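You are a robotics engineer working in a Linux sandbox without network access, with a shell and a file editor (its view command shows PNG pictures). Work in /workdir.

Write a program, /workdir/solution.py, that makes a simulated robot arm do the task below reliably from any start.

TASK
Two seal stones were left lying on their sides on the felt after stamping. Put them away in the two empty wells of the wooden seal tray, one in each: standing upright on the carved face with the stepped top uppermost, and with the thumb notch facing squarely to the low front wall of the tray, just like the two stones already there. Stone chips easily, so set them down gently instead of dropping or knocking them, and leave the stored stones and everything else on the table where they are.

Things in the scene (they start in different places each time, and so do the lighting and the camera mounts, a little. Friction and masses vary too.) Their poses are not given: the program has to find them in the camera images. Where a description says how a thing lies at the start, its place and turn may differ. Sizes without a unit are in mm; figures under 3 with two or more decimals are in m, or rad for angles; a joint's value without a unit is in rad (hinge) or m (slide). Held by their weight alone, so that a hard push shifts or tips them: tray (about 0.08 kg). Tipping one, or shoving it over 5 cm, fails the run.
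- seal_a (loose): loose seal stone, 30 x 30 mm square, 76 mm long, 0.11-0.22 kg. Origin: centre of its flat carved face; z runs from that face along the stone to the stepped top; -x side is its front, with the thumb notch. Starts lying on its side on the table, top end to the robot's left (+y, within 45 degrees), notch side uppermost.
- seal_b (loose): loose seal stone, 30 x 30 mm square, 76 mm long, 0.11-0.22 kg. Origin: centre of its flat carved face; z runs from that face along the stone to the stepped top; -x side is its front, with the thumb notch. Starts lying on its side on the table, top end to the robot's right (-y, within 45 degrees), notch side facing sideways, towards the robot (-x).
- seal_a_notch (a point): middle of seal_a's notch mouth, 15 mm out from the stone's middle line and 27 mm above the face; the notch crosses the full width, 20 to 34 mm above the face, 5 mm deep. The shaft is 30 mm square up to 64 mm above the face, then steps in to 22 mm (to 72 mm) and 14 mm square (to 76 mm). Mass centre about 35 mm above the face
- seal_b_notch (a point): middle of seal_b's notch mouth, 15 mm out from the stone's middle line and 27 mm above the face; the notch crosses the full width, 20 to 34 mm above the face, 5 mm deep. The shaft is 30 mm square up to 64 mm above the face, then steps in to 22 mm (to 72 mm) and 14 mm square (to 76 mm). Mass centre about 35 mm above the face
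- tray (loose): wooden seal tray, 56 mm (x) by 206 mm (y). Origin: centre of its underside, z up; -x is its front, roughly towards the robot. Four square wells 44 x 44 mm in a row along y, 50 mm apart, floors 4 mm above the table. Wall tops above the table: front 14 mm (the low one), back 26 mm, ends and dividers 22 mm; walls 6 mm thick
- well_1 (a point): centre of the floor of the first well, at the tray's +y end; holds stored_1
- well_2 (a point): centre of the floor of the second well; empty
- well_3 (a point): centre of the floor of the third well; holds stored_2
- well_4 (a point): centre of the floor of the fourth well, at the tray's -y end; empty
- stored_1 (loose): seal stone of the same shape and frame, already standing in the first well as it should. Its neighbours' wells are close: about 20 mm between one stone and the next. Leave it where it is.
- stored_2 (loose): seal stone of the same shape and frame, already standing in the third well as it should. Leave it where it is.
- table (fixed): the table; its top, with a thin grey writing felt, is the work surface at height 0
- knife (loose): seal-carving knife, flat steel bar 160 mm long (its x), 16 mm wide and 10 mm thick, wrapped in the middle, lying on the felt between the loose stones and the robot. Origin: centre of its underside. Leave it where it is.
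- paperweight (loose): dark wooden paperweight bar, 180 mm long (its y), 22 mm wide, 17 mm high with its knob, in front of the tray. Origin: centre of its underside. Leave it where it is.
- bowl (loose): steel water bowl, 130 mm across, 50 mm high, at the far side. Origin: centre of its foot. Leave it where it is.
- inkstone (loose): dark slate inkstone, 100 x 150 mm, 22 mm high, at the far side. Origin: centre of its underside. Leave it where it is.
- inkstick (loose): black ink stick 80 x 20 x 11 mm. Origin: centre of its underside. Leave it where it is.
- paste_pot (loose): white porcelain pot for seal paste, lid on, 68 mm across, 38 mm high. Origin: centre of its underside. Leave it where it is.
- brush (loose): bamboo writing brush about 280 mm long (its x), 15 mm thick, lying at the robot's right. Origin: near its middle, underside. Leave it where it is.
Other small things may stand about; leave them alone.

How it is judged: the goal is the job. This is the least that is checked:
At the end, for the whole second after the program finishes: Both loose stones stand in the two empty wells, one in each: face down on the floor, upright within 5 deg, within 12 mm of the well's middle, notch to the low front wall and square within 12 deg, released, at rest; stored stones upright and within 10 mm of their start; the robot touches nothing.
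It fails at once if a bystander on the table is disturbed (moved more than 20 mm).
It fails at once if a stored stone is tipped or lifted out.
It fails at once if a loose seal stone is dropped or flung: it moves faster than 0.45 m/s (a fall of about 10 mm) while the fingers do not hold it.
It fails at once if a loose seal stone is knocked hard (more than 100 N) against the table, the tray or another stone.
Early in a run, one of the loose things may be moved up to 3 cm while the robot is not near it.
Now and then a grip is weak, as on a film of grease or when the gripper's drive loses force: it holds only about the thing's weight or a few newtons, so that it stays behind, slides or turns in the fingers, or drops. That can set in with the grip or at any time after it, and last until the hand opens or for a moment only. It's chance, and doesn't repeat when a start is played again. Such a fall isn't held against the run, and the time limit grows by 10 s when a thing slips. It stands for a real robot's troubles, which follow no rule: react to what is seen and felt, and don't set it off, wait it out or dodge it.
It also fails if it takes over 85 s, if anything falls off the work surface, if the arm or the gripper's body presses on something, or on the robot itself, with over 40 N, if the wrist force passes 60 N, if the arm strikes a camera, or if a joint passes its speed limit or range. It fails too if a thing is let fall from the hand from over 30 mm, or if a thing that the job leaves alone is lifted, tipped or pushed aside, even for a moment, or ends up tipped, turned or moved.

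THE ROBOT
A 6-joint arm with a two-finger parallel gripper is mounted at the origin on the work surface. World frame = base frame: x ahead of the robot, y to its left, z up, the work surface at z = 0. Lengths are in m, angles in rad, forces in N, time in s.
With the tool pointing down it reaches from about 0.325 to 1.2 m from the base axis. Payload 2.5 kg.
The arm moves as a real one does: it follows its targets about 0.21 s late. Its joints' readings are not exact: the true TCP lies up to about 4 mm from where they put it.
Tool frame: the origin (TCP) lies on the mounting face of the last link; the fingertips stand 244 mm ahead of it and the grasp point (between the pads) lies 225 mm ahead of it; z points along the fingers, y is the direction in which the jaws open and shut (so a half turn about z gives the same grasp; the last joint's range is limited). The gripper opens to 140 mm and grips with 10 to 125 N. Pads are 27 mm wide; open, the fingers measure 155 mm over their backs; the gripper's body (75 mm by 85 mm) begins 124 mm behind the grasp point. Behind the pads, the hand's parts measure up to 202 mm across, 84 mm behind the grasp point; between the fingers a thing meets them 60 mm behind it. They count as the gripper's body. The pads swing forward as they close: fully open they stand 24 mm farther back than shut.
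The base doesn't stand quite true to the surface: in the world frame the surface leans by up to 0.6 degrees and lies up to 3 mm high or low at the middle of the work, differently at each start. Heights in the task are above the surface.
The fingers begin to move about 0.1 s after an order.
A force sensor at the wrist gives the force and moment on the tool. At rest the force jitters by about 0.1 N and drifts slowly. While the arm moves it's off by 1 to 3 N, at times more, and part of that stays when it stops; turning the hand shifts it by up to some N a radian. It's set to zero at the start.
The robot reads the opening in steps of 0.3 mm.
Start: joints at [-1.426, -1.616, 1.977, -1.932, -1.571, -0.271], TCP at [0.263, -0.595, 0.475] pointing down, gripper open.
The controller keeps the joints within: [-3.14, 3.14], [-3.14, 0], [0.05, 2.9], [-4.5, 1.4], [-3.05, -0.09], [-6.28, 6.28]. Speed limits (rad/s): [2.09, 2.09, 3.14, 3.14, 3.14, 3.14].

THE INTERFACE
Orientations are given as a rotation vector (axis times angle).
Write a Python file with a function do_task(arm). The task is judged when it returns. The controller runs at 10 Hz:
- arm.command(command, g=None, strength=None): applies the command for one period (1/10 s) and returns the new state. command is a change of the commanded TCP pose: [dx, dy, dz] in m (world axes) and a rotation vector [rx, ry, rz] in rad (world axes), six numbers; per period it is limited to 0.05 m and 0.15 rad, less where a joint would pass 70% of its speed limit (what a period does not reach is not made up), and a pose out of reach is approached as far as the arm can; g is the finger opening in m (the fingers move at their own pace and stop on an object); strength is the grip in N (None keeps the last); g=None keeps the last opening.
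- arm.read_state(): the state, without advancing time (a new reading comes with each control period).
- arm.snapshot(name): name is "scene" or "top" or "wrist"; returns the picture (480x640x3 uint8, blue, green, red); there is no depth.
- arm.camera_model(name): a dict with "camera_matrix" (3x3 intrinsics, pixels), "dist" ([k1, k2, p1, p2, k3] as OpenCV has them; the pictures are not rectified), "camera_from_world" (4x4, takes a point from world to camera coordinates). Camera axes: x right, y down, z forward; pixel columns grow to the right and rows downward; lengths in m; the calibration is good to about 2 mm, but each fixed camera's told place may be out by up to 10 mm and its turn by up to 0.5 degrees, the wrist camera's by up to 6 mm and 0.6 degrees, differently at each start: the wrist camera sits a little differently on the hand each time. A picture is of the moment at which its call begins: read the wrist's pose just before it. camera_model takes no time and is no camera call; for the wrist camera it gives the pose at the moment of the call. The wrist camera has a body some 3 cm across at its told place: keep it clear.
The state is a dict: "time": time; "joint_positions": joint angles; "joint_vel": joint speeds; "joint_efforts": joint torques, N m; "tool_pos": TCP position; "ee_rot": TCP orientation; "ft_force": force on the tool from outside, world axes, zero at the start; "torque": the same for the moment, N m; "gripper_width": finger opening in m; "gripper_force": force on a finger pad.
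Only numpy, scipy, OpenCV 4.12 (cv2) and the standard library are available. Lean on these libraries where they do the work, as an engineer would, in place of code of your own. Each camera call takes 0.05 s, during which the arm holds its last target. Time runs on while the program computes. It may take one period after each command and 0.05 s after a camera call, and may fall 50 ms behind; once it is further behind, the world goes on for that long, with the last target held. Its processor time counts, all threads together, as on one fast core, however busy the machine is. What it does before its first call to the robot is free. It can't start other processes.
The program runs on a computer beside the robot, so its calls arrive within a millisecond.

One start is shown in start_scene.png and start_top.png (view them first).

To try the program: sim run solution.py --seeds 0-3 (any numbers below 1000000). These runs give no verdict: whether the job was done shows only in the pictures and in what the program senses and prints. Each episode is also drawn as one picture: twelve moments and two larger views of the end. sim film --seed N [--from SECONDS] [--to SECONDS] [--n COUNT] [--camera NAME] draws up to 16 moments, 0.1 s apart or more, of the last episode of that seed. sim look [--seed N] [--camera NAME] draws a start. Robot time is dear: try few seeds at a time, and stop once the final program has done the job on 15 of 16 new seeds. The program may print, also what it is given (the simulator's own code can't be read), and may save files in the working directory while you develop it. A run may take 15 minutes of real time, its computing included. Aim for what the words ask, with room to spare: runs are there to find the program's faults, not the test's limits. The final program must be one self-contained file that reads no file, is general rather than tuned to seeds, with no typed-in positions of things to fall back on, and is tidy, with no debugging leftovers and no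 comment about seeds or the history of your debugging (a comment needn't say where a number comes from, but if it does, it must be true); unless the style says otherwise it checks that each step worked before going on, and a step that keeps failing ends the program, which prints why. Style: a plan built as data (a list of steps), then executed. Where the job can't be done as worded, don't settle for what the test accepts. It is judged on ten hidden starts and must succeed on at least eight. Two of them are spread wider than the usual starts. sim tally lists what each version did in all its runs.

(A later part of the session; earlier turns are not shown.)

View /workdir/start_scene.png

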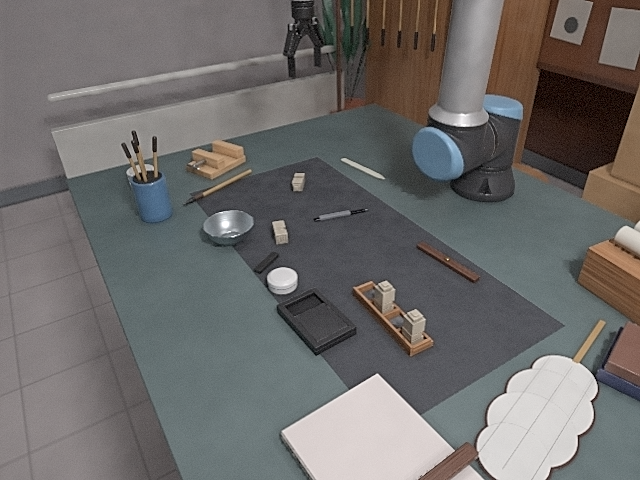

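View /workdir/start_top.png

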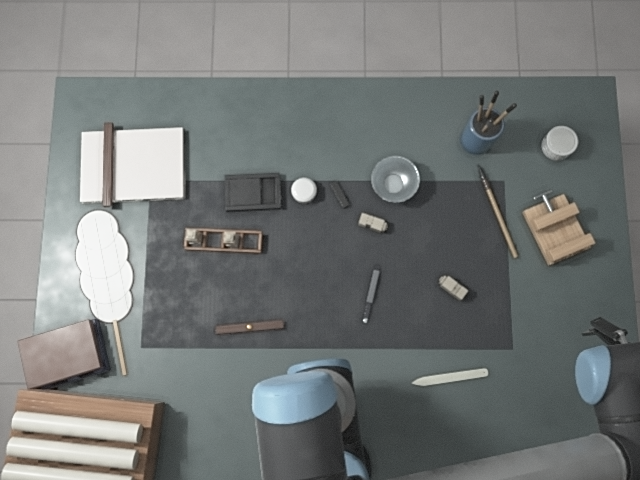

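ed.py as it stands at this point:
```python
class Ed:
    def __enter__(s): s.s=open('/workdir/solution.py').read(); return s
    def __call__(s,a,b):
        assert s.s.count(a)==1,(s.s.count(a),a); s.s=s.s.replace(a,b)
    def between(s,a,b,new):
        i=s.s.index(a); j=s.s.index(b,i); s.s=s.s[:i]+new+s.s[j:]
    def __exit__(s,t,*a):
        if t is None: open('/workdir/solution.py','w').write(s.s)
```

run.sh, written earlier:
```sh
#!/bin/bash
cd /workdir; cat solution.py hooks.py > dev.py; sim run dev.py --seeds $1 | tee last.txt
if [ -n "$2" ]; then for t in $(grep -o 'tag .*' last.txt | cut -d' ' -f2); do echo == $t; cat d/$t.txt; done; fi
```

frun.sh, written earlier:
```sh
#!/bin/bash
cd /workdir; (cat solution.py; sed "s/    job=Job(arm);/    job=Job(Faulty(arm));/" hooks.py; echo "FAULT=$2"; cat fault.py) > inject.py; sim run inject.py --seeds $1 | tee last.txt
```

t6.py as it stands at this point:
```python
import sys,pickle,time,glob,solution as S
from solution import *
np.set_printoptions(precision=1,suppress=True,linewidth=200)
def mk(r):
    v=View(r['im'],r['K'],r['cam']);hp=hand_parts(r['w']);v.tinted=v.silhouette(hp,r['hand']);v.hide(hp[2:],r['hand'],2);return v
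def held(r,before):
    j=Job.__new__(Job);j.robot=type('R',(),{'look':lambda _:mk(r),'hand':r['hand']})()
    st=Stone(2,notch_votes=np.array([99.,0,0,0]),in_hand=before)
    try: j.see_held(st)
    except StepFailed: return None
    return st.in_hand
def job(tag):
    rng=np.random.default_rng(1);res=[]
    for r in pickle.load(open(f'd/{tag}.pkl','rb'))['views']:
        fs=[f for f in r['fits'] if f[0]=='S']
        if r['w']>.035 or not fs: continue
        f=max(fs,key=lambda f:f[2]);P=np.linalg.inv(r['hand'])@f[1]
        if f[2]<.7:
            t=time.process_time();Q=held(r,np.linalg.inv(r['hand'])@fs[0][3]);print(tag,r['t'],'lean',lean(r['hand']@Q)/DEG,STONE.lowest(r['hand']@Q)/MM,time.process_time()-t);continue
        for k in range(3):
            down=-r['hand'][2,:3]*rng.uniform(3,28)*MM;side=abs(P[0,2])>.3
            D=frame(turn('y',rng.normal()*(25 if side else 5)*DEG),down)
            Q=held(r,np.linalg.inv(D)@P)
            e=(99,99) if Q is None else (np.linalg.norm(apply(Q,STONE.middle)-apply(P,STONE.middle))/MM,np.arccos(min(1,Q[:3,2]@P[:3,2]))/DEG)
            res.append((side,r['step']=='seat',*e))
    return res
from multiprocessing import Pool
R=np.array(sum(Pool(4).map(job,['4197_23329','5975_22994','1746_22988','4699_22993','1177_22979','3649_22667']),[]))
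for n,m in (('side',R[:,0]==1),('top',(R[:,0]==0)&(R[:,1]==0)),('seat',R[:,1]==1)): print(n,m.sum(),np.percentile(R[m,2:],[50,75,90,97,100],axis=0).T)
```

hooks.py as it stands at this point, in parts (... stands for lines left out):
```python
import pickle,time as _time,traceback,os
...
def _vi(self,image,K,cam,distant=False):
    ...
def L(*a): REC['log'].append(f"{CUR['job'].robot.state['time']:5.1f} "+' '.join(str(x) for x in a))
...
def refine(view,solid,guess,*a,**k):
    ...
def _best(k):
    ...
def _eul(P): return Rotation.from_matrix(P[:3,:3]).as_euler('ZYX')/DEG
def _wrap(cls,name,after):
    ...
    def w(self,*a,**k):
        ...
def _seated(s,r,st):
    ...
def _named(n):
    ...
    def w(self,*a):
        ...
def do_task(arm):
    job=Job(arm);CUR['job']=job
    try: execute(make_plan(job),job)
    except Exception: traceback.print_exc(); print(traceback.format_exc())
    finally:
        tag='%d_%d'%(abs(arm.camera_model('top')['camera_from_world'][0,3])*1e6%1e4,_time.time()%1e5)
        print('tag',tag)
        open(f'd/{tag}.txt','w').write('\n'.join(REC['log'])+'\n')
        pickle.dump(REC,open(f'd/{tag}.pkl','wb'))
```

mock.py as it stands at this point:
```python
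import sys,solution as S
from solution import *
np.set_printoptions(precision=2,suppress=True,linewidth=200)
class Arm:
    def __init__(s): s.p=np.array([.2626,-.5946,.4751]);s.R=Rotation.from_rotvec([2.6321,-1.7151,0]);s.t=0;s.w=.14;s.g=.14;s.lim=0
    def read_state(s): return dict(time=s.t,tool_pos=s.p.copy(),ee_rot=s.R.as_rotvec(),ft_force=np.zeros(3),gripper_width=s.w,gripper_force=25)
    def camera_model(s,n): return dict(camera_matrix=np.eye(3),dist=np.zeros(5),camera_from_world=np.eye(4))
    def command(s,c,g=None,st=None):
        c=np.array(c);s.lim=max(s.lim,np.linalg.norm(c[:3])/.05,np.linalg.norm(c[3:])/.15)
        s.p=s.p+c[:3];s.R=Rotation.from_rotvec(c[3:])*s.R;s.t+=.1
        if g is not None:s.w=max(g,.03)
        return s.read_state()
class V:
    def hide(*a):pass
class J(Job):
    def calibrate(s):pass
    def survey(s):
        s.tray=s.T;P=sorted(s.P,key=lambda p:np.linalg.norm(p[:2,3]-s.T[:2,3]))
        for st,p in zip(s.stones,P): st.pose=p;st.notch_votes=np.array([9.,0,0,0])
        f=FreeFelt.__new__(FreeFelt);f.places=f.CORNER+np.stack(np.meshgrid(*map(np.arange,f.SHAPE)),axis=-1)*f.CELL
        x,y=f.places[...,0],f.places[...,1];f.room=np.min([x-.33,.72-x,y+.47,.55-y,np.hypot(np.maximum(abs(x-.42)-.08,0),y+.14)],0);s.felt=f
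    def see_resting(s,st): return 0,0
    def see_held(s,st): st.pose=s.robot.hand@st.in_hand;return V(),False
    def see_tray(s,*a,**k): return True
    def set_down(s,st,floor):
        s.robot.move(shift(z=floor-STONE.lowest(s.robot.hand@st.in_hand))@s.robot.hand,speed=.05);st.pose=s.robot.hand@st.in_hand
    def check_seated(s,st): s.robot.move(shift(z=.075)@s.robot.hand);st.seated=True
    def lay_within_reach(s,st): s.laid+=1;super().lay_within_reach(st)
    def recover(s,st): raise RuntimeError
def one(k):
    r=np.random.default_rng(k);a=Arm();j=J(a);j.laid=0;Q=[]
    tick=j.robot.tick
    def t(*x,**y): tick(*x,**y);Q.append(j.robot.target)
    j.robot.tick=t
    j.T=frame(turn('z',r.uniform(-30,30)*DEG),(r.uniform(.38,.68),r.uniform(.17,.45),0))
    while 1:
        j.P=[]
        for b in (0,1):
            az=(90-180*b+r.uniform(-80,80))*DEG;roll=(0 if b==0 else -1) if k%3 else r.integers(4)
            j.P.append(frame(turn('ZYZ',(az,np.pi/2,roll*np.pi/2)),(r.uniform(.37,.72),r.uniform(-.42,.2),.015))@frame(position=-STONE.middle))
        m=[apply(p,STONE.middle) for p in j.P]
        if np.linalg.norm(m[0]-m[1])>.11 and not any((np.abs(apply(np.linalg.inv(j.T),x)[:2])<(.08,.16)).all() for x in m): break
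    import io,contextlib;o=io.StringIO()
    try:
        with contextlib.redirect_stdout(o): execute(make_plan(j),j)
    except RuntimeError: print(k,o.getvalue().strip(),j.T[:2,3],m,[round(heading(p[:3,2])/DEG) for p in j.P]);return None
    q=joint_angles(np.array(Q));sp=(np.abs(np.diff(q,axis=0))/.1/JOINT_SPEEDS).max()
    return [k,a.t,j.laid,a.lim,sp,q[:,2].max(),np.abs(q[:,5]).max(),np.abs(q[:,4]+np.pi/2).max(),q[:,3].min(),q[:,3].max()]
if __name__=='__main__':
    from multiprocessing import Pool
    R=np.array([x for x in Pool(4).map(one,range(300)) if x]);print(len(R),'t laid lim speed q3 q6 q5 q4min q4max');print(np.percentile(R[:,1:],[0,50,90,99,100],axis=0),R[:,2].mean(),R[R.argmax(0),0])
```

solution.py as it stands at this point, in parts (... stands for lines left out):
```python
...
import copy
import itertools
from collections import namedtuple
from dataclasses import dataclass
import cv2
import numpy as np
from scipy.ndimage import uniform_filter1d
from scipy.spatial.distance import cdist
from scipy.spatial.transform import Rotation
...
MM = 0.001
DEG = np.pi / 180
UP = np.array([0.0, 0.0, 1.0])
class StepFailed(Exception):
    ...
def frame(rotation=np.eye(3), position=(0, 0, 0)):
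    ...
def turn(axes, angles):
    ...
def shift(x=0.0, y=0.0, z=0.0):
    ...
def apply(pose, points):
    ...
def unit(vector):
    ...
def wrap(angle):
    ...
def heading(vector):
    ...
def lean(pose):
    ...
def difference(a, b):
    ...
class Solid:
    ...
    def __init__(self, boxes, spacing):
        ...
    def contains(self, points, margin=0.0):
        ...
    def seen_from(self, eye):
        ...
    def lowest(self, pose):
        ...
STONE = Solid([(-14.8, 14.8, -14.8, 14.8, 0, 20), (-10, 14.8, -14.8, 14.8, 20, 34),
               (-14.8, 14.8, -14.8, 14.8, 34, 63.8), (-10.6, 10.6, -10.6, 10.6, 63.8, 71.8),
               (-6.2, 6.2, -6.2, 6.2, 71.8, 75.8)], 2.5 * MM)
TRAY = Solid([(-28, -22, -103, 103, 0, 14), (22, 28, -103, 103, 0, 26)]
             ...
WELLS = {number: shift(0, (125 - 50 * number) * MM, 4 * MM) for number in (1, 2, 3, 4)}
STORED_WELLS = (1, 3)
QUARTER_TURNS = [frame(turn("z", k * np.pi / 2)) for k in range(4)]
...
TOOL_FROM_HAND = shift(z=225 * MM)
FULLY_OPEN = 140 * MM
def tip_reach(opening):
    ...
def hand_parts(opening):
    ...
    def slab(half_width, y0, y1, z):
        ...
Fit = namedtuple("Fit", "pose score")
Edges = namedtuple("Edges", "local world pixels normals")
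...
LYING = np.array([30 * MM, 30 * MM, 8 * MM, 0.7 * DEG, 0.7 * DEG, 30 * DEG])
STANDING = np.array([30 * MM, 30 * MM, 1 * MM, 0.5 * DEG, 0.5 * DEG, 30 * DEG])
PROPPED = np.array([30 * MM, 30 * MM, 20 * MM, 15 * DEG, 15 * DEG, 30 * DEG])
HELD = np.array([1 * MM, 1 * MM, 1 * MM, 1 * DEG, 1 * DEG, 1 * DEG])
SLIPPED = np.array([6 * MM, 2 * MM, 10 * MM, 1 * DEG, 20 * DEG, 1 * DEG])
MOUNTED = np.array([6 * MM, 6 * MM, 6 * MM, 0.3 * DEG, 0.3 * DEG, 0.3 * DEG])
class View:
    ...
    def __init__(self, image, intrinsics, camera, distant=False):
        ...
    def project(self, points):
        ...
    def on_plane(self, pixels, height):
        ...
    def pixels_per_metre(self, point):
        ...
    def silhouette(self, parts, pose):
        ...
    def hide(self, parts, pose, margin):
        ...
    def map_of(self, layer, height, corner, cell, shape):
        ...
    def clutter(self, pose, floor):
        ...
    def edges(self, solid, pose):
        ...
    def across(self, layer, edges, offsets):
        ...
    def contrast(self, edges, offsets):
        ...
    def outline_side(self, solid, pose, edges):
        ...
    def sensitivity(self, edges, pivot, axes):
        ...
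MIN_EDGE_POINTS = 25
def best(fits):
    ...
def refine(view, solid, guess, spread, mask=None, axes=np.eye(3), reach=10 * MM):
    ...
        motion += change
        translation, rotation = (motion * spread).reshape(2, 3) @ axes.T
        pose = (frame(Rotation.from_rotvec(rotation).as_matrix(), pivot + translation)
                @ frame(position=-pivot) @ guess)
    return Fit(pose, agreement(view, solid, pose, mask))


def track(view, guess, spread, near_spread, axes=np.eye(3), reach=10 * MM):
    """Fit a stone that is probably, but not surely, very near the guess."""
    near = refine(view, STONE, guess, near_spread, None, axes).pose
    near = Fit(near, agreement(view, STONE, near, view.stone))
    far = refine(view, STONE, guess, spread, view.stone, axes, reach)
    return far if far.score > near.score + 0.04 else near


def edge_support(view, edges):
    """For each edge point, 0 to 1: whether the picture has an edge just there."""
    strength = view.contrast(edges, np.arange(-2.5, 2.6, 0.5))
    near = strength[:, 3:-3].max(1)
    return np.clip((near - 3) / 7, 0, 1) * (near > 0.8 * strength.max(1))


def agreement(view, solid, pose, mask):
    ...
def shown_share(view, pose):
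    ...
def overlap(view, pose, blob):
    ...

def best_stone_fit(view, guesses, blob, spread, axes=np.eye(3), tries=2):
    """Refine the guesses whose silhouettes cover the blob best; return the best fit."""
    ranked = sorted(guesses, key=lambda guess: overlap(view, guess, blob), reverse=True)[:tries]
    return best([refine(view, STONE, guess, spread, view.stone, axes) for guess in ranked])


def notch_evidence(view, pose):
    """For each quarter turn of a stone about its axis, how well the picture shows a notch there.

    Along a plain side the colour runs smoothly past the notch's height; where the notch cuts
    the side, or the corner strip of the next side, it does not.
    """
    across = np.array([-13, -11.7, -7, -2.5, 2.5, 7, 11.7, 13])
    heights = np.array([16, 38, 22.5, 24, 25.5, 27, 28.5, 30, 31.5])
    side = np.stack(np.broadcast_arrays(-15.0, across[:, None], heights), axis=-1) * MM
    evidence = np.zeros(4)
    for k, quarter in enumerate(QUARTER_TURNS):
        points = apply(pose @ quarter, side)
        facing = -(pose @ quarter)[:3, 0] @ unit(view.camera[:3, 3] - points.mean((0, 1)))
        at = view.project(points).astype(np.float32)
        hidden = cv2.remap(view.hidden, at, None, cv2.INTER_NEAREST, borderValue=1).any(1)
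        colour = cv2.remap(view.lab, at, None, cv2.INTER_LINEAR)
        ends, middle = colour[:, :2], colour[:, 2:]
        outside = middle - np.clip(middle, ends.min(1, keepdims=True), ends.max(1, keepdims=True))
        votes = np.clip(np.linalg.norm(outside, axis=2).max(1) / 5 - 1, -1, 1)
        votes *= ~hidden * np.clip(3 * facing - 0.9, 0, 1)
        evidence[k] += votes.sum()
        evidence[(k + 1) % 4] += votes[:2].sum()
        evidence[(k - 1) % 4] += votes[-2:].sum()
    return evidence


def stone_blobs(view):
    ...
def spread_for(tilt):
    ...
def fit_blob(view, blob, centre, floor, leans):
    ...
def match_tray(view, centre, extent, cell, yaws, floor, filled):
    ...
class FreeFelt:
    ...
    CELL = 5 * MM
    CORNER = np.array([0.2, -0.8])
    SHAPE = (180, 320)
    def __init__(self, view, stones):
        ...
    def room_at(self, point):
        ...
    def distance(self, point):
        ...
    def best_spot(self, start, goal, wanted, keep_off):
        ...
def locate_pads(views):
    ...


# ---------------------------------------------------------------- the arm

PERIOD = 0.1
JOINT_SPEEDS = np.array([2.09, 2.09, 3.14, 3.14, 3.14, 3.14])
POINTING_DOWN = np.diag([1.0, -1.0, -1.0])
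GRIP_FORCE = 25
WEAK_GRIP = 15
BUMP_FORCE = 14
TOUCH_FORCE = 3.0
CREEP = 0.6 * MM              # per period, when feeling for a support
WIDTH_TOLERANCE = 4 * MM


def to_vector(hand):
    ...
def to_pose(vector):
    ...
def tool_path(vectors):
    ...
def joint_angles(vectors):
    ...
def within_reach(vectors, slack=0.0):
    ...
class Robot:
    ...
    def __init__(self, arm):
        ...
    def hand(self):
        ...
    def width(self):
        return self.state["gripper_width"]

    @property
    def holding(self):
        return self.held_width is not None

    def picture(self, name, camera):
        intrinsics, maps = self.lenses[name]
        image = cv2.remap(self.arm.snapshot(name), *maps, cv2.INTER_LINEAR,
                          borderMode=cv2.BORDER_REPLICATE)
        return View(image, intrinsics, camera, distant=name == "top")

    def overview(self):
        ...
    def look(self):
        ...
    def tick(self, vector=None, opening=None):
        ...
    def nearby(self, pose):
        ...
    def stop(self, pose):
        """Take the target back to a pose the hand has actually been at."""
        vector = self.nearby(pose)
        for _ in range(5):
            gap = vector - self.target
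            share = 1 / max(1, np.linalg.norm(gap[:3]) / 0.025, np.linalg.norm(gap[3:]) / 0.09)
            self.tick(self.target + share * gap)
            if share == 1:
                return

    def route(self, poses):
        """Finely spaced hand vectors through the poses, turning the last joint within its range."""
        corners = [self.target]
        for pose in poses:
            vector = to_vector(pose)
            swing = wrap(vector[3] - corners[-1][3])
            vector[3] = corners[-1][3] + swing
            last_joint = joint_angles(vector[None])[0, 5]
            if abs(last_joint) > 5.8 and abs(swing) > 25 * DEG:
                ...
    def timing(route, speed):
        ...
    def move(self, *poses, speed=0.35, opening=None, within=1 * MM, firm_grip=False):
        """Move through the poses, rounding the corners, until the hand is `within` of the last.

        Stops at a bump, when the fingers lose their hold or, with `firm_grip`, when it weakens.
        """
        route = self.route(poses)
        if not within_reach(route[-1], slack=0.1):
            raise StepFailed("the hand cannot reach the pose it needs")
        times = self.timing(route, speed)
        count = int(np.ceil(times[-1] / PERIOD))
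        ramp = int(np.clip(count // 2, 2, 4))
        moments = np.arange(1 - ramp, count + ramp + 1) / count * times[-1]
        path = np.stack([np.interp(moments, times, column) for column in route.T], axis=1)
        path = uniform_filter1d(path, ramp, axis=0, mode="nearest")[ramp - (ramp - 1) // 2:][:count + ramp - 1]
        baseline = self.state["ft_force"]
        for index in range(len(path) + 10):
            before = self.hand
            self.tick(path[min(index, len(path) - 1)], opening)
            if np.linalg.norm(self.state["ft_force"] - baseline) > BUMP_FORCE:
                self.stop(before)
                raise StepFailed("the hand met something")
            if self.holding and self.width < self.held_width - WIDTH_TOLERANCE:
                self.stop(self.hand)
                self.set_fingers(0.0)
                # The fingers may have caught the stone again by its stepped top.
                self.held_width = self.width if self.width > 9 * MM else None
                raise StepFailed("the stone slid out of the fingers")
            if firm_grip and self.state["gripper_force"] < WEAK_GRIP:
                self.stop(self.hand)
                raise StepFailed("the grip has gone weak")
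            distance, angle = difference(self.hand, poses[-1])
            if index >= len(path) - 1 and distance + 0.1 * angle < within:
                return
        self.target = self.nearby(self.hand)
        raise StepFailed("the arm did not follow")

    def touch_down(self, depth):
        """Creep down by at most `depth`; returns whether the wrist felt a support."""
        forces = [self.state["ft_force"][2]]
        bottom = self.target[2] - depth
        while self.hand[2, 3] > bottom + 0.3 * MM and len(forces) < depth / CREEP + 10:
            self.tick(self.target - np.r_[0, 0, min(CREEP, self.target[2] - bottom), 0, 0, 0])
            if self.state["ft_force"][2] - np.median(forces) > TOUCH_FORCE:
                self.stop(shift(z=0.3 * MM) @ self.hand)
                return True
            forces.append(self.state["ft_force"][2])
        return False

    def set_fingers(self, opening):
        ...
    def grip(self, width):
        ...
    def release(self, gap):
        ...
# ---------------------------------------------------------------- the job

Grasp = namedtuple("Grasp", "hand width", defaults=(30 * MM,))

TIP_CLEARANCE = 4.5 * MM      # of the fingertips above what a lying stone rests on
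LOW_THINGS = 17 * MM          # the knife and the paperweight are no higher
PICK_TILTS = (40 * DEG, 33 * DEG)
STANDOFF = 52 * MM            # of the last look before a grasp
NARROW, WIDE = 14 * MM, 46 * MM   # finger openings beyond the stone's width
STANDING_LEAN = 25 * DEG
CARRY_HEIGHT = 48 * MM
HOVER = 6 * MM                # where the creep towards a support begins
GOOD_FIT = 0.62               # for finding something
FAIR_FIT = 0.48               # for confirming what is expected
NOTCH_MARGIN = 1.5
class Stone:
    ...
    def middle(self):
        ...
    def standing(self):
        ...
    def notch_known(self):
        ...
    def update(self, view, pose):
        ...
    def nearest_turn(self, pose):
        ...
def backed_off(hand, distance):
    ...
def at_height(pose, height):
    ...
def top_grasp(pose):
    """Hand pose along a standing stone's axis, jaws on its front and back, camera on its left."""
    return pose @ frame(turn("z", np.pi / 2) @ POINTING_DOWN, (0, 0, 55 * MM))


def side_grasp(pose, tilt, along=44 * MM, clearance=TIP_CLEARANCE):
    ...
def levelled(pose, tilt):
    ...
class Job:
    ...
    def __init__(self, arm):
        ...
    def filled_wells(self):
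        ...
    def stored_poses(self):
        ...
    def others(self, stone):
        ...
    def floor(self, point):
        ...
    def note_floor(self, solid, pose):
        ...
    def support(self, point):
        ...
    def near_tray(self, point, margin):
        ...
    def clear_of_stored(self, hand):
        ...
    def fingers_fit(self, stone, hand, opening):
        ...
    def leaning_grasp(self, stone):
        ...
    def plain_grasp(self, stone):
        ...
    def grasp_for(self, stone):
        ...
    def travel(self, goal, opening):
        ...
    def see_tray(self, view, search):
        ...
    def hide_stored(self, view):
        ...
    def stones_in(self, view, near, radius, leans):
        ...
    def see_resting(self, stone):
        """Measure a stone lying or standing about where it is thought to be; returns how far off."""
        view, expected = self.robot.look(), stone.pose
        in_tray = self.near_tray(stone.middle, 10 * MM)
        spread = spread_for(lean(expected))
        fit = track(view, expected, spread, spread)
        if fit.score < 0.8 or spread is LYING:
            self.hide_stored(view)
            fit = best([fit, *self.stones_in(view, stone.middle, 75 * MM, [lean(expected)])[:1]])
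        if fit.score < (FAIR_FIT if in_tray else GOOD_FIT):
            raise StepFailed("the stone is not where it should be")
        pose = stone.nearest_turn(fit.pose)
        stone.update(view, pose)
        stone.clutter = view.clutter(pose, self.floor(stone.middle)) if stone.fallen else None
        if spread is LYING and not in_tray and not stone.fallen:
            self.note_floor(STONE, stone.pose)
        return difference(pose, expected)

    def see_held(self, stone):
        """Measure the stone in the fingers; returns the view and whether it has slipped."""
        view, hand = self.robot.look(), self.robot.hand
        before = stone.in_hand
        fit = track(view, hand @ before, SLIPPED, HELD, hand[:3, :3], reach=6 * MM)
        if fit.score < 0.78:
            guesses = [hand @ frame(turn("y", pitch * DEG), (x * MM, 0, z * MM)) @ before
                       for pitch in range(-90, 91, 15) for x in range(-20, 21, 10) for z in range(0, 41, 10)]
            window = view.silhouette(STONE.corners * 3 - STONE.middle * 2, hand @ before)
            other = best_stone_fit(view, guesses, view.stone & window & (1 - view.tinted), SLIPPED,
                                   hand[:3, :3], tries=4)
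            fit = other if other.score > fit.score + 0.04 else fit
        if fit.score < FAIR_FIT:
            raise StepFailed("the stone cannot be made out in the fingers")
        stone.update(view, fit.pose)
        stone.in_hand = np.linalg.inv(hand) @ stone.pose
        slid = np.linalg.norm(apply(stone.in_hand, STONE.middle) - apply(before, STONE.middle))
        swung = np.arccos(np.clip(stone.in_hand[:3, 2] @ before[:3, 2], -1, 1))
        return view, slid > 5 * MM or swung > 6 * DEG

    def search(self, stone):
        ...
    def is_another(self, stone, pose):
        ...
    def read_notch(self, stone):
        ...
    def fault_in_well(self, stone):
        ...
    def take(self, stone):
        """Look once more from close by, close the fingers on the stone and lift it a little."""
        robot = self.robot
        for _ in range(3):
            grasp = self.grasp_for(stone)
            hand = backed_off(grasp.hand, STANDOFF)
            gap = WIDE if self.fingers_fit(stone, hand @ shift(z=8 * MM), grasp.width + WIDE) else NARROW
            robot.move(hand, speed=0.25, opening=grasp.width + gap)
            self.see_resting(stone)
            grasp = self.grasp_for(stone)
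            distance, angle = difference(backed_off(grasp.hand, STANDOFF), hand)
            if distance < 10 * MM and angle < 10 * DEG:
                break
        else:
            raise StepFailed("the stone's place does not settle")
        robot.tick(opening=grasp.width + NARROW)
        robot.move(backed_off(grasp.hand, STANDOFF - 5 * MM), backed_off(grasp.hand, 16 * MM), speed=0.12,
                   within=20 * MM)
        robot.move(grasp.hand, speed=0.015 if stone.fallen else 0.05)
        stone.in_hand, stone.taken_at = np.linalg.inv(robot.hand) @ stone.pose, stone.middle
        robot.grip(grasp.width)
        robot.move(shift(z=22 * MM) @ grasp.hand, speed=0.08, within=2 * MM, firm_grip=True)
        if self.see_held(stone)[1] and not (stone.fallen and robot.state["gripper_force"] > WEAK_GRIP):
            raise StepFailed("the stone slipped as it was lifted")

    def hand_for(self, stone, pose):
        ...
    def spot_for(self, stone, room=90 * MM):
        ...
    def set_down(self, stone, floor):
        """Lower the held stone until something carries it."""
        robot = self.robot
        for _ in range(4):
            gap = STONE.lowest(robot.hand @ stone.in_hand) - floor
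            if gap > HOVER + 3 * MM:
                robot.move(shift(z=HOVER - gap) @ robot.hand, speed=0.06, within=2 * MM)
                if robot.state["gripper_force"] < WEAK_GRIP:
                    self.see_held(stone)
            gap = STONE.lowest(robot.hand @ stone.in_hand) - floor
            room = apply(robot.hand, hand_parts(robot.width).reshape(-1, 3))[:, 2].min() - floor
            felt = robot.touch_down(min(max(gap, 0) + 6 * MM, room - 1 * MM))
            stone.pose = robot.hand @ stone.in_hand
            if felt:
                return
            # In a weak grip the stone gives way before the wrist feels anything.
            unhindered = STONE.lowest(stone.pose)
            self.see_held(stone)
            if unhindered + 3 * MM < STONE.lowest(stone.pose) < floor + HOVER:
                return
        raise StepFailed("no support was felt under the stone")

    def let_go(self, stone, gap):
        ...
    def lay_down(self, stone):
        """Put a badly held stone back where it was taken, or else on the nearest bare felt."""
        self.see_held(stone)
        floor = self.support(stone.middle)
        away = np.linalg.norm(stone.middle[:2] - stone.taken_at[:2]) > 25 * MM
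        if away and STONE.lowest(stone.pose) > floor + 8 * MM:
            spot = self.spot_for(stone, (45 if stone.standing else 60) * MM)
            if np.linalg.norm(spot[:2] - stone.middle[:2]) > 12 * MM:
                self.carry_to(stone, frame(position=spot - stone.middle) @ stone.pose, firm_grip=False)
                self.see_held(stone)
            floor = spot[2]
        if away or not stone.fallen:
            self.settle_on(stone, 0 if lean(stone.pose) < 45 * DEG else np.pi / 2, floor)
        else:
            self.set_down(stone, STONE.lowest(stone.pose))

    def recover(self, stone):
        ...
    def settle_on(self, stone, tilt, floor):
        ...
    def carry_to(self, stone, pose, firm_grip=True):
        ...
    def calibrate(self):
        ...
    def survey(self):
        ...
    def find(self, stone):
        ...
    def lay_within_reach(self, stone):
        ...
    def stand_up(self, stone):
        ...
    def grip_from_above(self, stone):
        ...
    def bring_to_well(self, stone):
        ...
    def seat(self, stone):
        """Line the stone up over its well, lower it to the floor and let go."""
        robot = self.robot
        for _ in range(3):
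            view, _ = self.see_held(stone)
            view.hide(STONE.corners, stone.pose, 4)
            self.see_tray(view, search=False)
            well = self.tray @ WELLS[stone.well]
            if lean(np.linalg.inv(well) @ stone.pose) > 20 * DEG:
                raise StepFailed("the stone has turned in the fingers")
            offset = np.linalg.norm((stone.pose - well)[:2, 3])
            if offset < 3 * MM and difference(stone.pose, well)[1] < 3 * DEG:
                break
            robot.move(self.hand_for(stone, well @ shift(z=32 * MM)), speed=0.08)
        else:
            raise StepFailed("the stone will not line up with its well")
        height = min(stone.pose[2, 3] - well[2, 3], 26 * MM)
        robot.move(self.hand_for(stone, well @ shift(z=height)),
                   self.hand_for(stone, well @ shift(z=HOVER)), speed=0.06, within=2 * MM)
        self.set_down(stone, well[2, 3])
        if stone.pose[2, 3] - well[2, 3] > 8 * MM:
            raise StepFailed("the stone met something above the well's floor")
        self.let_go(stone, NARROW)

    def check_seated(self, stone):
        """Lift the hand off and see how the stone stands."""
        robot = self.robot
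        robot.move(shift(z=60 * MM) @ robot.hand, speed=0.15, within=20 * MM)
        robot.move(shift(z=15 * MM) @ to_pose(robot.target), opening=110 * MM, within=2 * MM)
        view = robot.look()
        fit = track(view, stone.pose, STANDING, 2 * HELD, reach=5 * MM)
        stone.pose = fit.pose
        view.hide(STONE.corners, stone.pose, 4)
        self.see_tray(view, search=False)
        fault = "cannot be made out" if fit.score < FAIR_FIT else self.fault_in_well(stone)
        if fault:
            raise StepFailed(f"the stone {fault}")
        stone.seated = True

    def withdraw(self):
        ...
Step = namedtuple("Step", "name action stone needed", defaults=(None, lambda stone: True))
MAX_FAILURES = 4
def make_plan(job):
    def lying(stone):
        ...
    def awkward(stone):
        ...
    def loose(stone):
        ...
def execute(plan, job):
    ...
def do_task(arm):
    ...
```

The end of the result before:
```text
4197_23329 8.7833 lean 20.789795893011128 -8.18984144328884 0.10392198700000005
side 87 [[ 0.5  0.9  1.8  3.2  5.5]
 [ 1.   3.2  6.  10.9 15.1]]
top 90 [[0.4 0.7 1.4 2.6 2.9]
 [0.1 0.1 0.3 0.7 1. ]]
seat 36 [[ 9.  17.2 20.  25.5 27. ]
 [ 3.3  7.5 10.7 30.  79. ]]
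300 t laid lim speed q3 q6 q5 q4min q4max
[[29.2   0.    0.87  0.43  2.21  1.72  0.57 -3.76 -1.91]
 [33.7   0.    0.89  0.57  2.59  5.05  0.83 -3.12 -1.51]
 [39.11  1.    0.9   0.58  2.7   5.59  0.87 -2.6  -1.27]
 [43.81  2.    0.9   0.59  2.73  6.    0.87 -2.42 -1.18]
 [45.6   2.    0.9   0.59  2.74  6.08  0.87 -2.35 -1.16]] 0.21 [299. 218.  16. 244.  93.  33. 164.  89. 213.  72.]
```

```bash
cd /workdir; python3 - <<'E'
from ed import Ed
with Ed() as rep:
    rep.between("        fit = track(view, hand @ before","        if fit.score < FAIR_FIT:\n            raise StepFailed(\"the stone cannot be made out in the f",'''        fit = fit_held(view, hand, before)
''')
    rep.between("def track(","def edge_support",'''def polish(view, guess, spread, axes=np.eye(3)):
    """Fit a stone by its edges alone, from a close guess."""
    pose = refine(view, STONE, guess, spread, None, axes).pose
    return Fit(pose, agreement(view, STONE, pose, view.stone))


def unless_beaten(fit, rivals):
    """Keep the expected fit unless another is clearly better."""
    rival = best(rivals)
    return rival if rival.score > fit.score + 0.04 else fit


def track(view, guess, spread, near_spread, reach=10 * MM):
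    """Fit a resting stone that is probably, but not surely, very near the guess."""
    return unless_beaten(polish(view, guess, near_spread),
                         [refine(view, STONE, guess, spread, view.stone, reach=reach)])


''')
    rep("def notch_evidence(",'''def fit_held(view, hand, in_hand):
    """Fit a stone in the fingers, where it may have slid down or swung about the jaws' axis."""
    axes = hand[:3, :3]

    def slips(drops, pitches, offsets=(0,)):
        return [shift(z=-drop * MM) @ hand @ frame(turn("y", pitch * DEG), (offset * MM, 0, 0)) @ in_hand
                for drop, pitch, offset in itertools.product(drops, pitches, offsets)]

    def by_edges(guesses, tries):
        def support(guess):
            edges = view.edges(STONE, guess)
            return edge_support(view, edges).mean() if len(edges.local) > MIN_EDGE_POINTS else 0
        return [polish(view, guess, 3 * HELD, axes) for guess in sorted(guesses, key=support)[-tries:]]

    fit = polish(view, hand @ in_hand, HELD, axes)
    rivals = [refine(view, STONE, hand @ in_hand, SLIPPED, view.stone, axes, reach=6 * MM)]
    rivals += by_edges(slips(np.arange(-9, 40, 1.5), [0]), 2)
    if fit.score < 0.85 and unless_beaten(fit, rivals).score < 0.9:
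        rivals += by_edges(slips(np.arange(0, 32, 2), (-12, -8, -4, 4, 8, 12)), 5)
    if fit.score < 0.78 and unless_beaten(fit, rivals).score < 0.9:
        window = view.silhouette(STONE.corners * 3 - STONE.middle * 2, hand @ in_hand)
        guesses = slips(range(0, 41, 8), range(-90, 91, 12), (-10, 0, 10))
        rivals.append(best_stone_fit(view, guesses, view.stone & window & (1 - view.tinted), SLIPPED, axes, 8))
    return unless_beaten(fit, rivals)


def notch_evidence(''')
E
export OPENBLAS_NUM_THREADS=1; python3 t6.py; python3 - <<'E'
exec(open('t6.py').read().split('def job')[0])
for tag in ['4197_23329','5975_22994','1746_22988','4699_22993','1177_22979','3649_22667']:
    o=[]
    for r in pickle.load(open(f'd/{tag}.pkl','rb'))['views']:
        fs=[f for f in r['fits'] if f[0]=='S']
        if r['w']>.035 or not fs: continue
        b=np.linalg.inv(r['hand'])@fs[0][3];v=mk(r);t=time.process_time();f=fit_held(v,r['hand'],b)
        o.append('%s %.2f d%.1f %dms'%(r['step'][:4],f.score,np.linalg.norm(apply(np.linalg.inv(r['hand'])@f.pose,STONE.middle)-apply(b,STONE.middle))/MM,1e3*(time.process_time()-t)))
    print(' | '.join(o))
E
```

```text
4197_23329 8.7833 lean 0.4420880946617633 -6.531914074617446 0.06413578900000005
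side 87 [[0.3 0.8 1.  1.5 1.8]
 [0.6 2.  3.8 6.3 7.7]]
top 90 [[0.8 1.3 1.8 2.6 4.2]
 [0.1 0.2 0.4 1.2 1.5]]
seat 36 [[1.1 1.7 2.1 2.6 3.1]
 [0.2 0.2 0.4 0.5 0.6]]
take 0.87 d0.3 39ms | stan 0.92 d34.3 40ms | take 0.98 d0.4 39ms | brin 0.97 d0.1 38ms | seat 0.90 d0.2 39ms | take 0.91 d2.0 41ms | stan 0.91 d0.6 40ms | take 0.96 d0.5 41ms | brin 0.97 d0.6 39ms | seat 0.98 d0.4 38ms
take 0.95 d0.3 35ms | take 0.96 d0.1 36ms | take 0.90 d0.4 38ms | stan 0.95 d0.2 38ms | take 0.97 d0.2 40ms | brin 0.97 d0.5 39ms | seat 0.86 d0.5 40ms | take 0.95 d0.3 40ms | stan 0.79 d4.0 236ms | take 0.92 d21.2 39ms | reco 0.92 d0.2 39ms | reco 0.90 d9.9 220ms | take 0.85 d0.4 39ms | brin 0.95 d0.7 38ms | seat 0.95 d0.4 37ms
take 0.91 d0.3 37ms | stan 0.95 d1.0 40ms | take 0.84 d1.1 214ms | brin 0.95 d0.5 38ms | seat 0.86 d0.5 38ms | take 0.91 d0.5 36ms | stan 0.97 d0.2 35ms | take 0.92 d22.3 36ms | reco 0.96 d0.1 37ms | reco 0.95 d10.2 37ms | take 0.95 d0.1 35ms | brin 0.93 d0.2 36ms | seat 0.91 d0.1 35ms
take 0.90 d3.4 40ms | stan 0.88 d2.4 221ms | stan 0.90 d0.4 38ms | take 0.92 d0.9 35ms | brin 0.88 d0.7 38ms | seat 0.82 d0.7 107ms | take 0.89 d12.2 217ms | reco 0.86 d0.5 37ms | take 0.86 d0.4 39ms | stan 0.94 d0.4 37ms | take 0.97 d4.0 39ms | brin 0.88 d0.1 39ms | seat 0.89 d0.0 38ms
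take 0.87 d0.4 39ms | stan 0.93 d0.2 38ms | take 0.97 d1.0 39ms | brin 0.90 d0.6 39ms | seat 0.77 d0.6 221ms | take 0.90 d0.8 39ms | stan 0.95 d3.0 39ms | take 0.93 d0.1 37ms | brin 0.91 d0.5 39ms | seat 0.79 d0.4 108ms
pick 0.90 d4.4 113ms | stan 0.85 d0.1 112ms | stan 0.90 d0.1 38ms | grip 0.92 d0.4 37ms | brin 0.95 d0.8 38ms | seat 0.87 d0.7 38ms | pick 0.84 d0.6 105ms | stan 0.93 d0.4 35ms | grip 0.94 d0.5 39ms | brin 0.95 d0.6 36ms | seat 0.96 d0.4 37ms
```

```bash
cd /workdir; cat > fault.py <<'E'
# Test harness only: force the fingers open at chosen moments to exercise the drop recovery.
def _passage(s,r,v,search):
    if CUR['step']=='bring_to_well': CUR['step']='passage'
_wrap(Job,'see_tray',_passage)
class Faulty:
    def __init__(s,arm):
        s.arm=arm; s.n=0; s.left=0; r=np.random.default_rng()
        s.todo=[(w,st,int(r.integers(lo,hi+1)),int(r.choice([2,4,6]))) for w,(st,lo,hi) in enumerate(FAULT)]; print('inject',s.todo)
    def __getattr__(s,n): return getattr(s.arm,n)
    def command(s,c,g=None,strength=None):
        j=CUR['job']
        if s.todo and j.robot.holding and CUR['step']==s.todo[0][1] and sum(x.seated for x in j.stones)==s.todo[0][0]:
            s.n+=1
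            if s.n==s.todo[0][2]: s.left=s.todo.pop(0)[3]; s.n=0; L('INJECT')
        if s.left:
            s.left-=1
            if g is None or g<.034: g=0.034 if s.left else 0.0
        return s.arm.command(c,g,strength)
E
./frun.sh 9-10 "[('passage',4,20),('bring_to_well',5,14)]"; ./frun.sh 11-12 "[('seat',1,6),('passage',2,7)]"
```

```text
seed 9: stopped at 85.00 s: out of time (85.0 s, 2.67 s of it while the program computed)
  peaks (forces smoothed over 0.04 s; joint_speed as a share of its limit): {'wrist_N': 13.79, 'joint_speed': 0.56}
  printed:
    inject [(0, 'passage', 8, 2), (1, 'bring_to_well', 5, 6)]
    20.4 s, well 2: bring it to its well: the grip has gone weak
    while putting the stone down: the stone cannot be made out in the fingers
    while putting the stone down: the stone cannot be made out in the fingers
    65.1 s, well 4: bring it to its well: the grip has gone weak
    while putting the stone down: the stone cannot be made out in the fingers
    while putting the stone down: the stone cannot be made out in the fingers
seed 10: stopped at 85.00 s: out of time (85.0 s, 1.97 s of it while the program computed)
  peaks (forces smoothed over 0.04 s; joint_speed as a share of its limit): {'wrist_N': 17.76, 'joint_speed': 0.45}
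  printed:
    inject [(0, 'passage', 4, 6), (1, 'bring_to_well', 6, 4)]
    17.7 s, well 2: bring it to its well: the grip has gone weak
    while putting the stone down: the stone cannot be made out in the fingers
    while putting the stone down: the stone cannot be made out in the fingers
    82.1 s, well 4: bring it to its well: the grip has gone weak
    while putting the stone down: the stone cannot be made out in the fingers
    while putting the stone down: the stone cannot be made out in the fingers
seed 9 drawn, picture: /workdir/pics/film_14_9.png
seed 10 drawn, picture: /workdir/pics/film_14_10.png
2 run
seed 11: stopped at 19.40 s: the force at the wrist passed 60 N (19.4 s, 0.49 s of it while the program computed)
  peaks (forces smoothed over 0.04 s; joint_speed as a share of its limit): {'wrist_N': 68.36, 'joint_speed': 0.54}
  printed:
    inject [(0, 'seat', 2, 4), (1, 'passage', 2, 6)]
seed 12: ran (49.23 s, 1.33 s of it while the program computed)
  peaks (forces smoothed over 0.04 s; joint_speed as a share of its limit): {'wrist_N': 51.98, 'joint_speed': 0.47}
  printed:
    inject [(0, 'seat', 5, 4), (1, 'passage', 7, 4)]
    22.1 s, well 2: lower it in: the hand met something
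    while putting the stone down: the hand met something
    43.1 s, well 4: lower it in: the stone slid out of the fingers
    Both stones stand in their wells (47.9 s).
    tag 5544_23599
seed 11 drawn, picture: /workdir/pics/film_16_11.png
seed 12 drawn, picture: /workdir/pics/film_16_12.png
2 run
```

View /workdir/pics/film_14_10.png

```bash
cd /workdir; sed -n '/ 2[01]\.. /,$p' d/5544_23599.txt | head -16; grep -A14 INJECT d/5544_23599.txt | tail -15;  python3 - <<'E'
import pickle,numpy as np
R=pickle.load(open(f'd/5544_23599.pkl','rb'))
print(' '.join('%.1f:%.1f/%.1f/%.1f/z%.1f'%(t['time'],t['gripper_width']*1e3,t['gripper_force'],t['ft_force'][2],t['tool_pos'][2]*1e3) for t in R['ticks'] if 21<t['time']<23.5))
E
```

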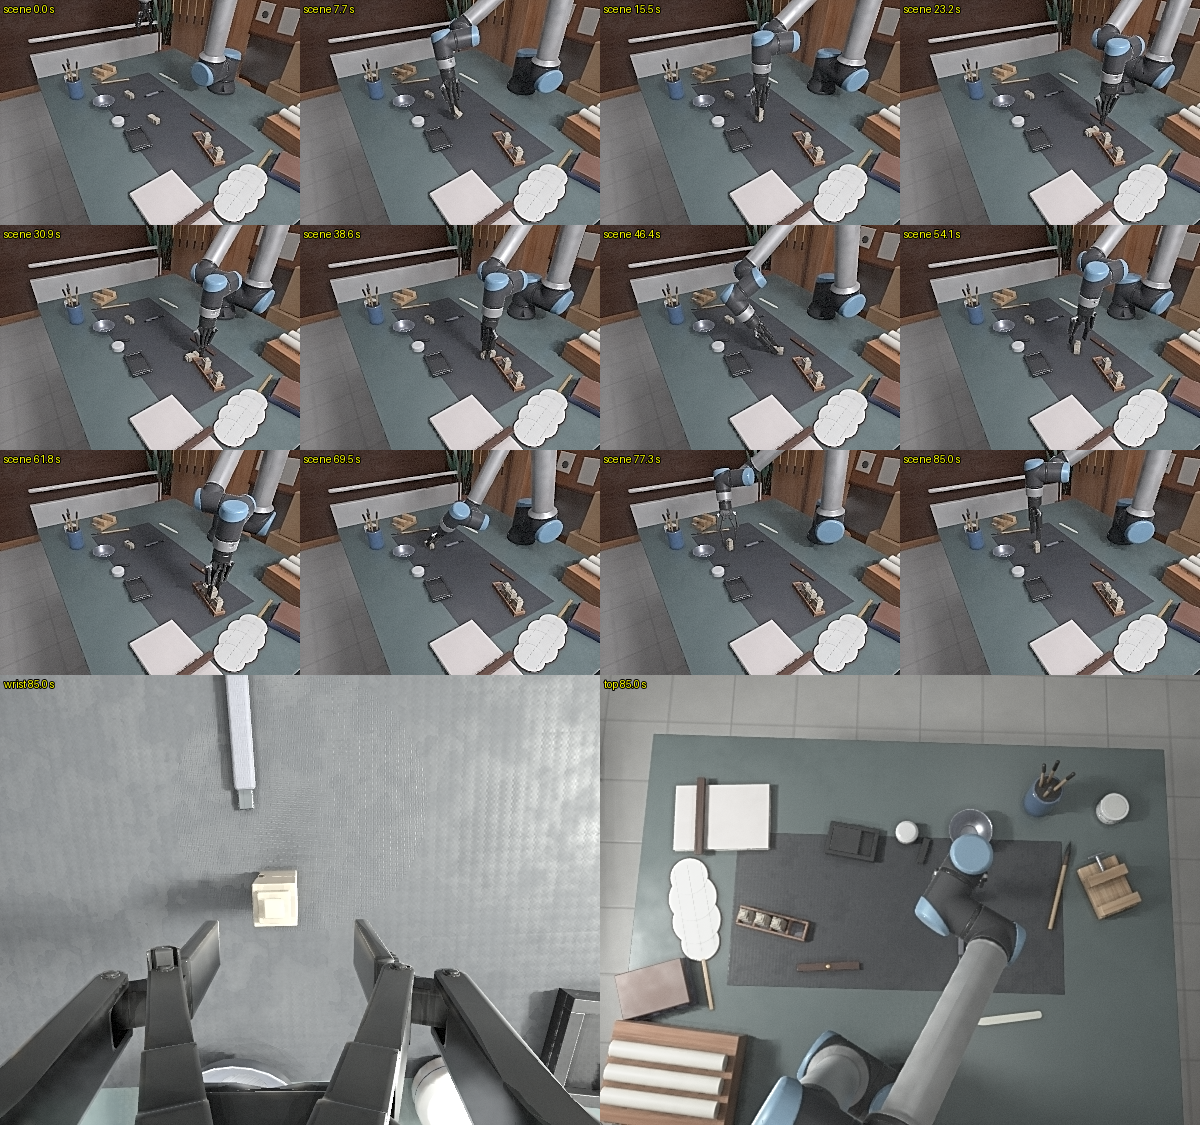

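```text
 21.1 seat
 21.1   held [-0.3  0.2 17.6] pitch -0.2 lean 0.1 low 42.5 sc 0.95  [32.  8.  0.  8.]
 21.1   tray [538.7 355.3  -5.3] [-11.9   0.   -0. ] sc 0.86 True
 21.5 INJECT
 22.1   FAILED the hand met something
 22.1 recover
 22.1   held [ 4.1  0.1 21.1] pitch 1.1 lean 1.2 low 7.5 sc 0.83 SLIP [32.  8.  0.  8.]
 22.6   held [ 4.5 -0.  31.6] pitch 0.1 lean 0.7 low 2.6 sc 0.87 SLIP [32.  8.  0.  8.]
 23.0   touch True z 67.3 F [50.2 51.6 -1.9 -0.9  6.3  9.8] low [-2.3]
 23.7 find
 24.3   rest [546.6 385.3  35.9] lean 0.3 low -2.1 sc 0.81 d 1.1 a 1.1 [32.  8.  0.  8.]
 24.3 find
 26.9   rest [ 436.7 -227.9   12.3] lean 90.2 low -2.6 sc 0.95 d 7.7 a 1.7 [ 2.   0.  -0.4 -0. ]
 26.9 take
 27.8   rest [ 437.2 -227.6   14.3] lean 89.9 low -0.6 sc 0.94 d 1.9 a 0.6 [ 4.   0.  -1.1  0.4]
 30.2   held [-3.4 -0.2 14.4] pitch -49.4 lean 89.4 low 19.3 sc 0.86  [ 6.   0.  -3.  -1.4]
 30.2 stand_up
 32.3   held [-3.5  0.1 14.6] pitch -49.0 lean 0.4 low 28.9 sc 0.95  [ 8.   0.  -5.  -5.4]
--
 42.0 INJECT
 42.4 seat
 42.4   held [24.7  4.9 56. ] pitch -18.1 lean 18.2 low 2.1 sc 0.64 SLIP [ 8.5  0.  -4.9 -5.7]
 42.4   tray [539.  355.3  -4.9] [-11.9   0.1  -0. ] sc 0.85 True
 43.1   FAILED the stone slid out of the fingers
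 43.1 recover
 43.7 find
 43.7 search
 44.4   tray [538.8 355.1  -5.3] [-11.7  -0.    0. ] sc 0.84 True
 45.9   rest [528.8 272.7  36.7] lean 0.3 low -1.3 sc 0.87 d 2.2 a 0.3 [ 3.5  0.7 -0.4 -0.4]
 47.4   rest [527.6 274.4  36.7] lean 0.3 low -1.3 sc 0.87 d 2.0 a 0.4 [ 3.5  0.7 -0.4 -0.4]
 47.4 withdraw
21.1:29.2/25.1/-1.5/z323.0 21.2:29.2/25.1/-1.5/z322.9 21.3:29.2/25.1/-0.8/z322.1 21.4:29.2/25.1/-1.0/z320.0 21.5:29.2/25.1/-1.8/z316.4 21.6:29.2/25.1/-0.7/z311.8 21.7:34.0/0.0/0.1/z306.8 21.8:34.0/0.0/0.4/z301.5 21.9:34.0/0.0/0.8/z296.2 22.0:28.9/26.3/50.2/z293.6 22.1:28.9/27.7/51.6/z291.8 22.5:28.6/24.5/-1.9/z295.5 22.6:28.6/24.5/-0.9/z297.3 22.9:28.6/25.2/6.3/z292.3 23.0:28.6/25.5/9.8/z292.3 23.1:28.6/24.7/1.8/z292.4 23.2:43.8/0.0/0.2/z292.4 23.3:44.0/0.0/-0.1/z292.8 23.4:44.0/0.0/-1.3/z297.0
```

```bash
cd /workdir; python3 - <<'E'
from ed import Ed
with Ed() as rep:
    rep("GRIP_FORCE = 25\nWEAK_GRIP = 15\nBUMP_FORCE = 14","GRIP_FORCE = 18               # ample for the weight, yet the stone slides before it is pressed hard\nWEAK_GRIP = 12\nBUMP_FORCE = 11")
    rep('''        baseline = self.state["ft_force"]
''','''        limit = np.linalg.norm(self.state["ft_force"]) + BUMP_FORCE
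''')
    rep('if np.linalg.norm(self.state["ft_force"] - baseline) > BUMP_FORCE:','if np.linalg.norm(self.state["ft_force"]) > limit:')
    rep.between("            if self.holding and self.width <","                self.stop(self.hand)\n                raise StepFailed(\"the grip has",'''            self.check_hold()
            if firm_grip and self.grip_is_weak:
''')
    rep('''    def picture(self''','''    @property
    def grip_is_weak(self):
        return self.state["gripper_force"] < WEAK_GRIP

    def picture(self''')
    rep('''    def touch_down(''','''    def check_hold(self):
        if self.holding and self.width < self.held_width - WIDTH_TOLERANCE:
            self.stop(self.hand)
            self.set_fingers(0.0)
            # The fingers may have caught the stone again by its stepped top.
            self.held_width = self.width if self.width > 9 * MM else None
            raise StepFailed("the stone slid out of the fingers")

    def touch_down(''')
    rep('''            forces.append(self.state["ft_force"][2])
''','''            forces.append(self.state["ft_force"][2])
            self.check_hold()
''')
    rep('''        if fit.score < FAIR_FIT:
            raise StepFailed("the stone cannot be made out in the fingers")
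''','''        pads = apply(np.linalg.inv(fit.pose) @ hand, [(x * MM, 0, 17 * MM) for x in (-12, 0, 12)]
                     + [(0, 0, 0)])
        if fit.score < FAIR_FIT or not STONE.contains(pads, 3 * MM).any():
            self.robot.set_fingers(0.0)
            self.robot.check_hold()
            raise StepFailed("the stone cannot be made out in the fingers")
''')
    rep('''        view, hand = self.robot.look(), self.robot.hand
''','''        self.robot.check_hold()
        view, hand = self.robot.look(), self.robot.hand
''')
    rep('''not (stone.fallen and robot.state["gripper_force"] > WEAK_GRIP):''','''not stone.fallen:''')
    rep('''        if self.see_held(stone)[1] and not stone.fallen:''','''        # A fallen stone may have been propped askew, and shift as the fingers square it up.
        if self.see_held(stone)[1] and not stone.fallen:''')
    rep("(0, 0, 55 * MM))","(0, 0, 51 * MM))")
    rep("STANDOFF = 52 * MM","STANDOFF = 56 * MM")
    rep.between("        for _ in range(4):\n            gap","            stone.pose = robot.hand @ stone.in_hand\n            if felt",'''        for _ in range(5):
            hand = to_pose(robot.target)
            gap = STONE.lowest(hand @ stone.in_hand) - floor
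            if gap > HOVER + 3 * MM:
                try:
                    robot.move(shift(z=HOVER - gap) @ hand, speed=0.025 if robot.grip_is_weak else 0.04,
                               within=2 * MM, firm_grip=not robot.grip_is_weak)
                except StepFailed:
                    if not robot.holding:
                        raise
                    self.see_held(stone)
                    continue
                gap = HOVER
            room = apply(robot.hand, hand_parts(robot.width).reshape(-1, 3))[:, 2].min() - floor
            felt = robot.touch_down(min(max(gap, 0) + 6 * MM, room - 1 * MM))
''')
    rep.between("        height = min(stone.pose[2, 3]","        self.set_down(stone, well",'''        robot.move(self.hand_for(stone, at_height(well, stone.pose[2, 3])), within=np.inf)
''')
    rep("            if offset < 3 * MM and difference","            if offset < 3 * MM and difference")
    rep("robot.move(self.hand_for(stone, well @ shift(z=32 * MM)), speed=0.08)","robot.move(self.hand_for(stone, at_height(well, max(stone.pose[2, 3], well[2, 3] + 28 * MM))),\n                       speed=0.08)")
    rep("robot.move(shift(z=60 * MM) @ robot.hand, speed=0.15","robot.move(shift(z=64 * MM) @ robot.hand, speed=0.15")
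E
python3 - <<'E'
s=open('/workdir/hooks.py').read()
s=s.replace("#FAULT","""def _late(s,r,*a,**k):
    if s.state['time']>84+10*('slid' in ' '.join(REC['log']) and 'FAULT' not in globals()) and 'FAULT' in globals(): raise RuntimeError('late')
_wrap(Robot,'tick',_late)""").replace("traceback.print_exc(); print(traceback.format_exc())","print(traceback.format_exc()[-600:])")
open('/workdir/hooks.py','w').write(s)
E
sed -i 's/gripper_force=25/gripper_force=18/' mock.py; OPENBLAS_NUM_THREADS=1 python3 mock.py; ./frun.sh 13-14 "[('passage',8,22),('seat',2,9)]" &  sleep 2; wait; ./frun.sh 15-16 "[('seat',1,6),('passage',2,5)]"
```

```text
300 t laid lim speed q3 q6 q5 q4min q4max
[[29.7   0.    0.87  0.44  2.21  1.73  0.57 -3.76 -1.91]
 [34.1   0.    0.89  0.57  2.59  5.07  0.83 -3.12 -1.51]
 [39.61  1.    0.9   0.58  2.7   5.59  0.87 -2.6  -1.27]
 [44.21  2.    0.9   0.59  2.73  6.    0.87 -2.42 -1.18]
 [46.    2.    0.9   0.59  2.74  6.08  0.87 -2.35 -1.16]] 0.21 [299. 218.  16. 244.  93.  33. 164.  89. 213.  72.]
seed 13: stopped at 61.78 s: the force at the wrist passed 60 N (61.78 s, 0.79 s of it while the program computed)
  peaks (forces smoothed over 0.04 s; joint_speed as a share of its limit): {'wrist_N': 60.21, 'joint_speed': 0.49}
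  printed:
    inject [(0, 'passage', 15, 6), (1, 'seat', 9, 4)]
    21.3 s, well 2: bring it to its well: the stone slid out of the fingers
    29.1 s, well 2: grip it from above: the grip has gone weak
seed 14: ran (85.34 s, 4.04 s of it while the program computed)
  peaks (forces smoothed over 0.04 s; joint_speed as a share of its limit): {'wrist_N': 50.91, 'joint_speed': 0.52}
  printed:
    inject [(0, 'passage', 18, 2), (1, 'seat', 7, 2)]
    19.9 s, well 2: lower it in: the stone has turned in the fingers
    while putting the stone down: the hand met something
    46.9 s, well 4: pick it up: the stone slipped as it was lifted
    69.7 s, well 4: check how it stands: the stone cannot be made out
    77.4 s, well 4: find the stone: the stone is nowhere to be seen
    tick(path[min(index, len(path) - 1)], opening)
        ~~~~~~~~~^^^^^^^^^^^^^^^^^^^^^^^^^^^^^^^^^^^^^^^^^^
      File "/workdir/inject.py", line 1447, in w
        r=o(self,*a,**k); after(self,r,*a,**k); return r
                          ~~~~~^^^^^^^^^^^^^^^
      File "/workdir/inject.py", line 1468, in _late
        if s.state['time']>84+10*('slid' in ' '.join(REC['log']) and 'FAULT' not in globals()) and 'FAULT' in globals(): raise RuntimeError('late')
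                                                                                                                         ^^^^^^^^^^^^^^^^^^^^^^^^^^
    RuntimeError: late
    
    tag 2932_23812
seed 13 drawn, picture: /workdir/pics/film_18_13.png
seed 14 drawn, picture: /workdir/pics/film_18_14.png
2 run
seed 15: stopped at 38.60 s: the arm or the gripper's body pressed on something with over 40 N (gripper body/arm wrist3 on seal_a_c2) (38.6 s, 1.79 s of it while the program computed)
  peaks (forces smoothed over 0.04 s; joint_speed as a share of its limit): {'wrist_N': 48.73, 'joint_speed': 0.56}
  printed:
    inject [(0, 'seat', 6, 6), (1, 'passage', 5, 6)]
    21.7 s, well 2: lower it in: the stone slid out of the fingers
    while putting the stone down: the stone cannot be made out in the fingers
seed 16: ran (85.4 s, 1.85 s of it while the program computed)
  peaks (forces smoothed over 0.04 s; joint_speed as a share of its limit): {'wrist_N': 16.8, 'joint_speed': 0.54}
  printed:
    inject [(0, 'seat', 5, 2), (1, 'passage', 4, 4)]
    16.6 s, well 2: grip it from above: the stone slipped as it was lifted
    21.3 s, well 2: grip it from above: the grip has gone weak
    33.3 s, well 2: lower it in: the stone slid out of the fingers
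    71.0 s, well 4: bring it to its well: the stone slid out of the fingers
    tick(path[min(index, len(path) - 1)], opening)
        ~~~~~~~~~^^^^^^^^^^^^^^^^^^^^^^^^^^^^^^^^^^^^^^^^^^
      File "/workdir/inject.py", line 1447, in w
        r=o(self,*a,**k); after(self,r,*a,**k); return r
                          ~~~~~^^^^^^^^^^^^^^^
      File "/workdir/inject.py", line 1468, in _late
        if s.state['time']>84+10*('slid' in ' '.join(REC['log']) and 'FAULT' not in globals()) and 'FAULT' in globals(): raise RuntimeError('late')
                                                                                                                         ^^^^^^^^^^^^^^^^^^^^^^^^^^
    RuntimeError: late
    
    tag 7627_23914
seed 15 drawn, picture: /workdir/pics/film_20_15.png
seed 16 drawn, picture: /workdir/pics/film_20_16.png
2 run
```

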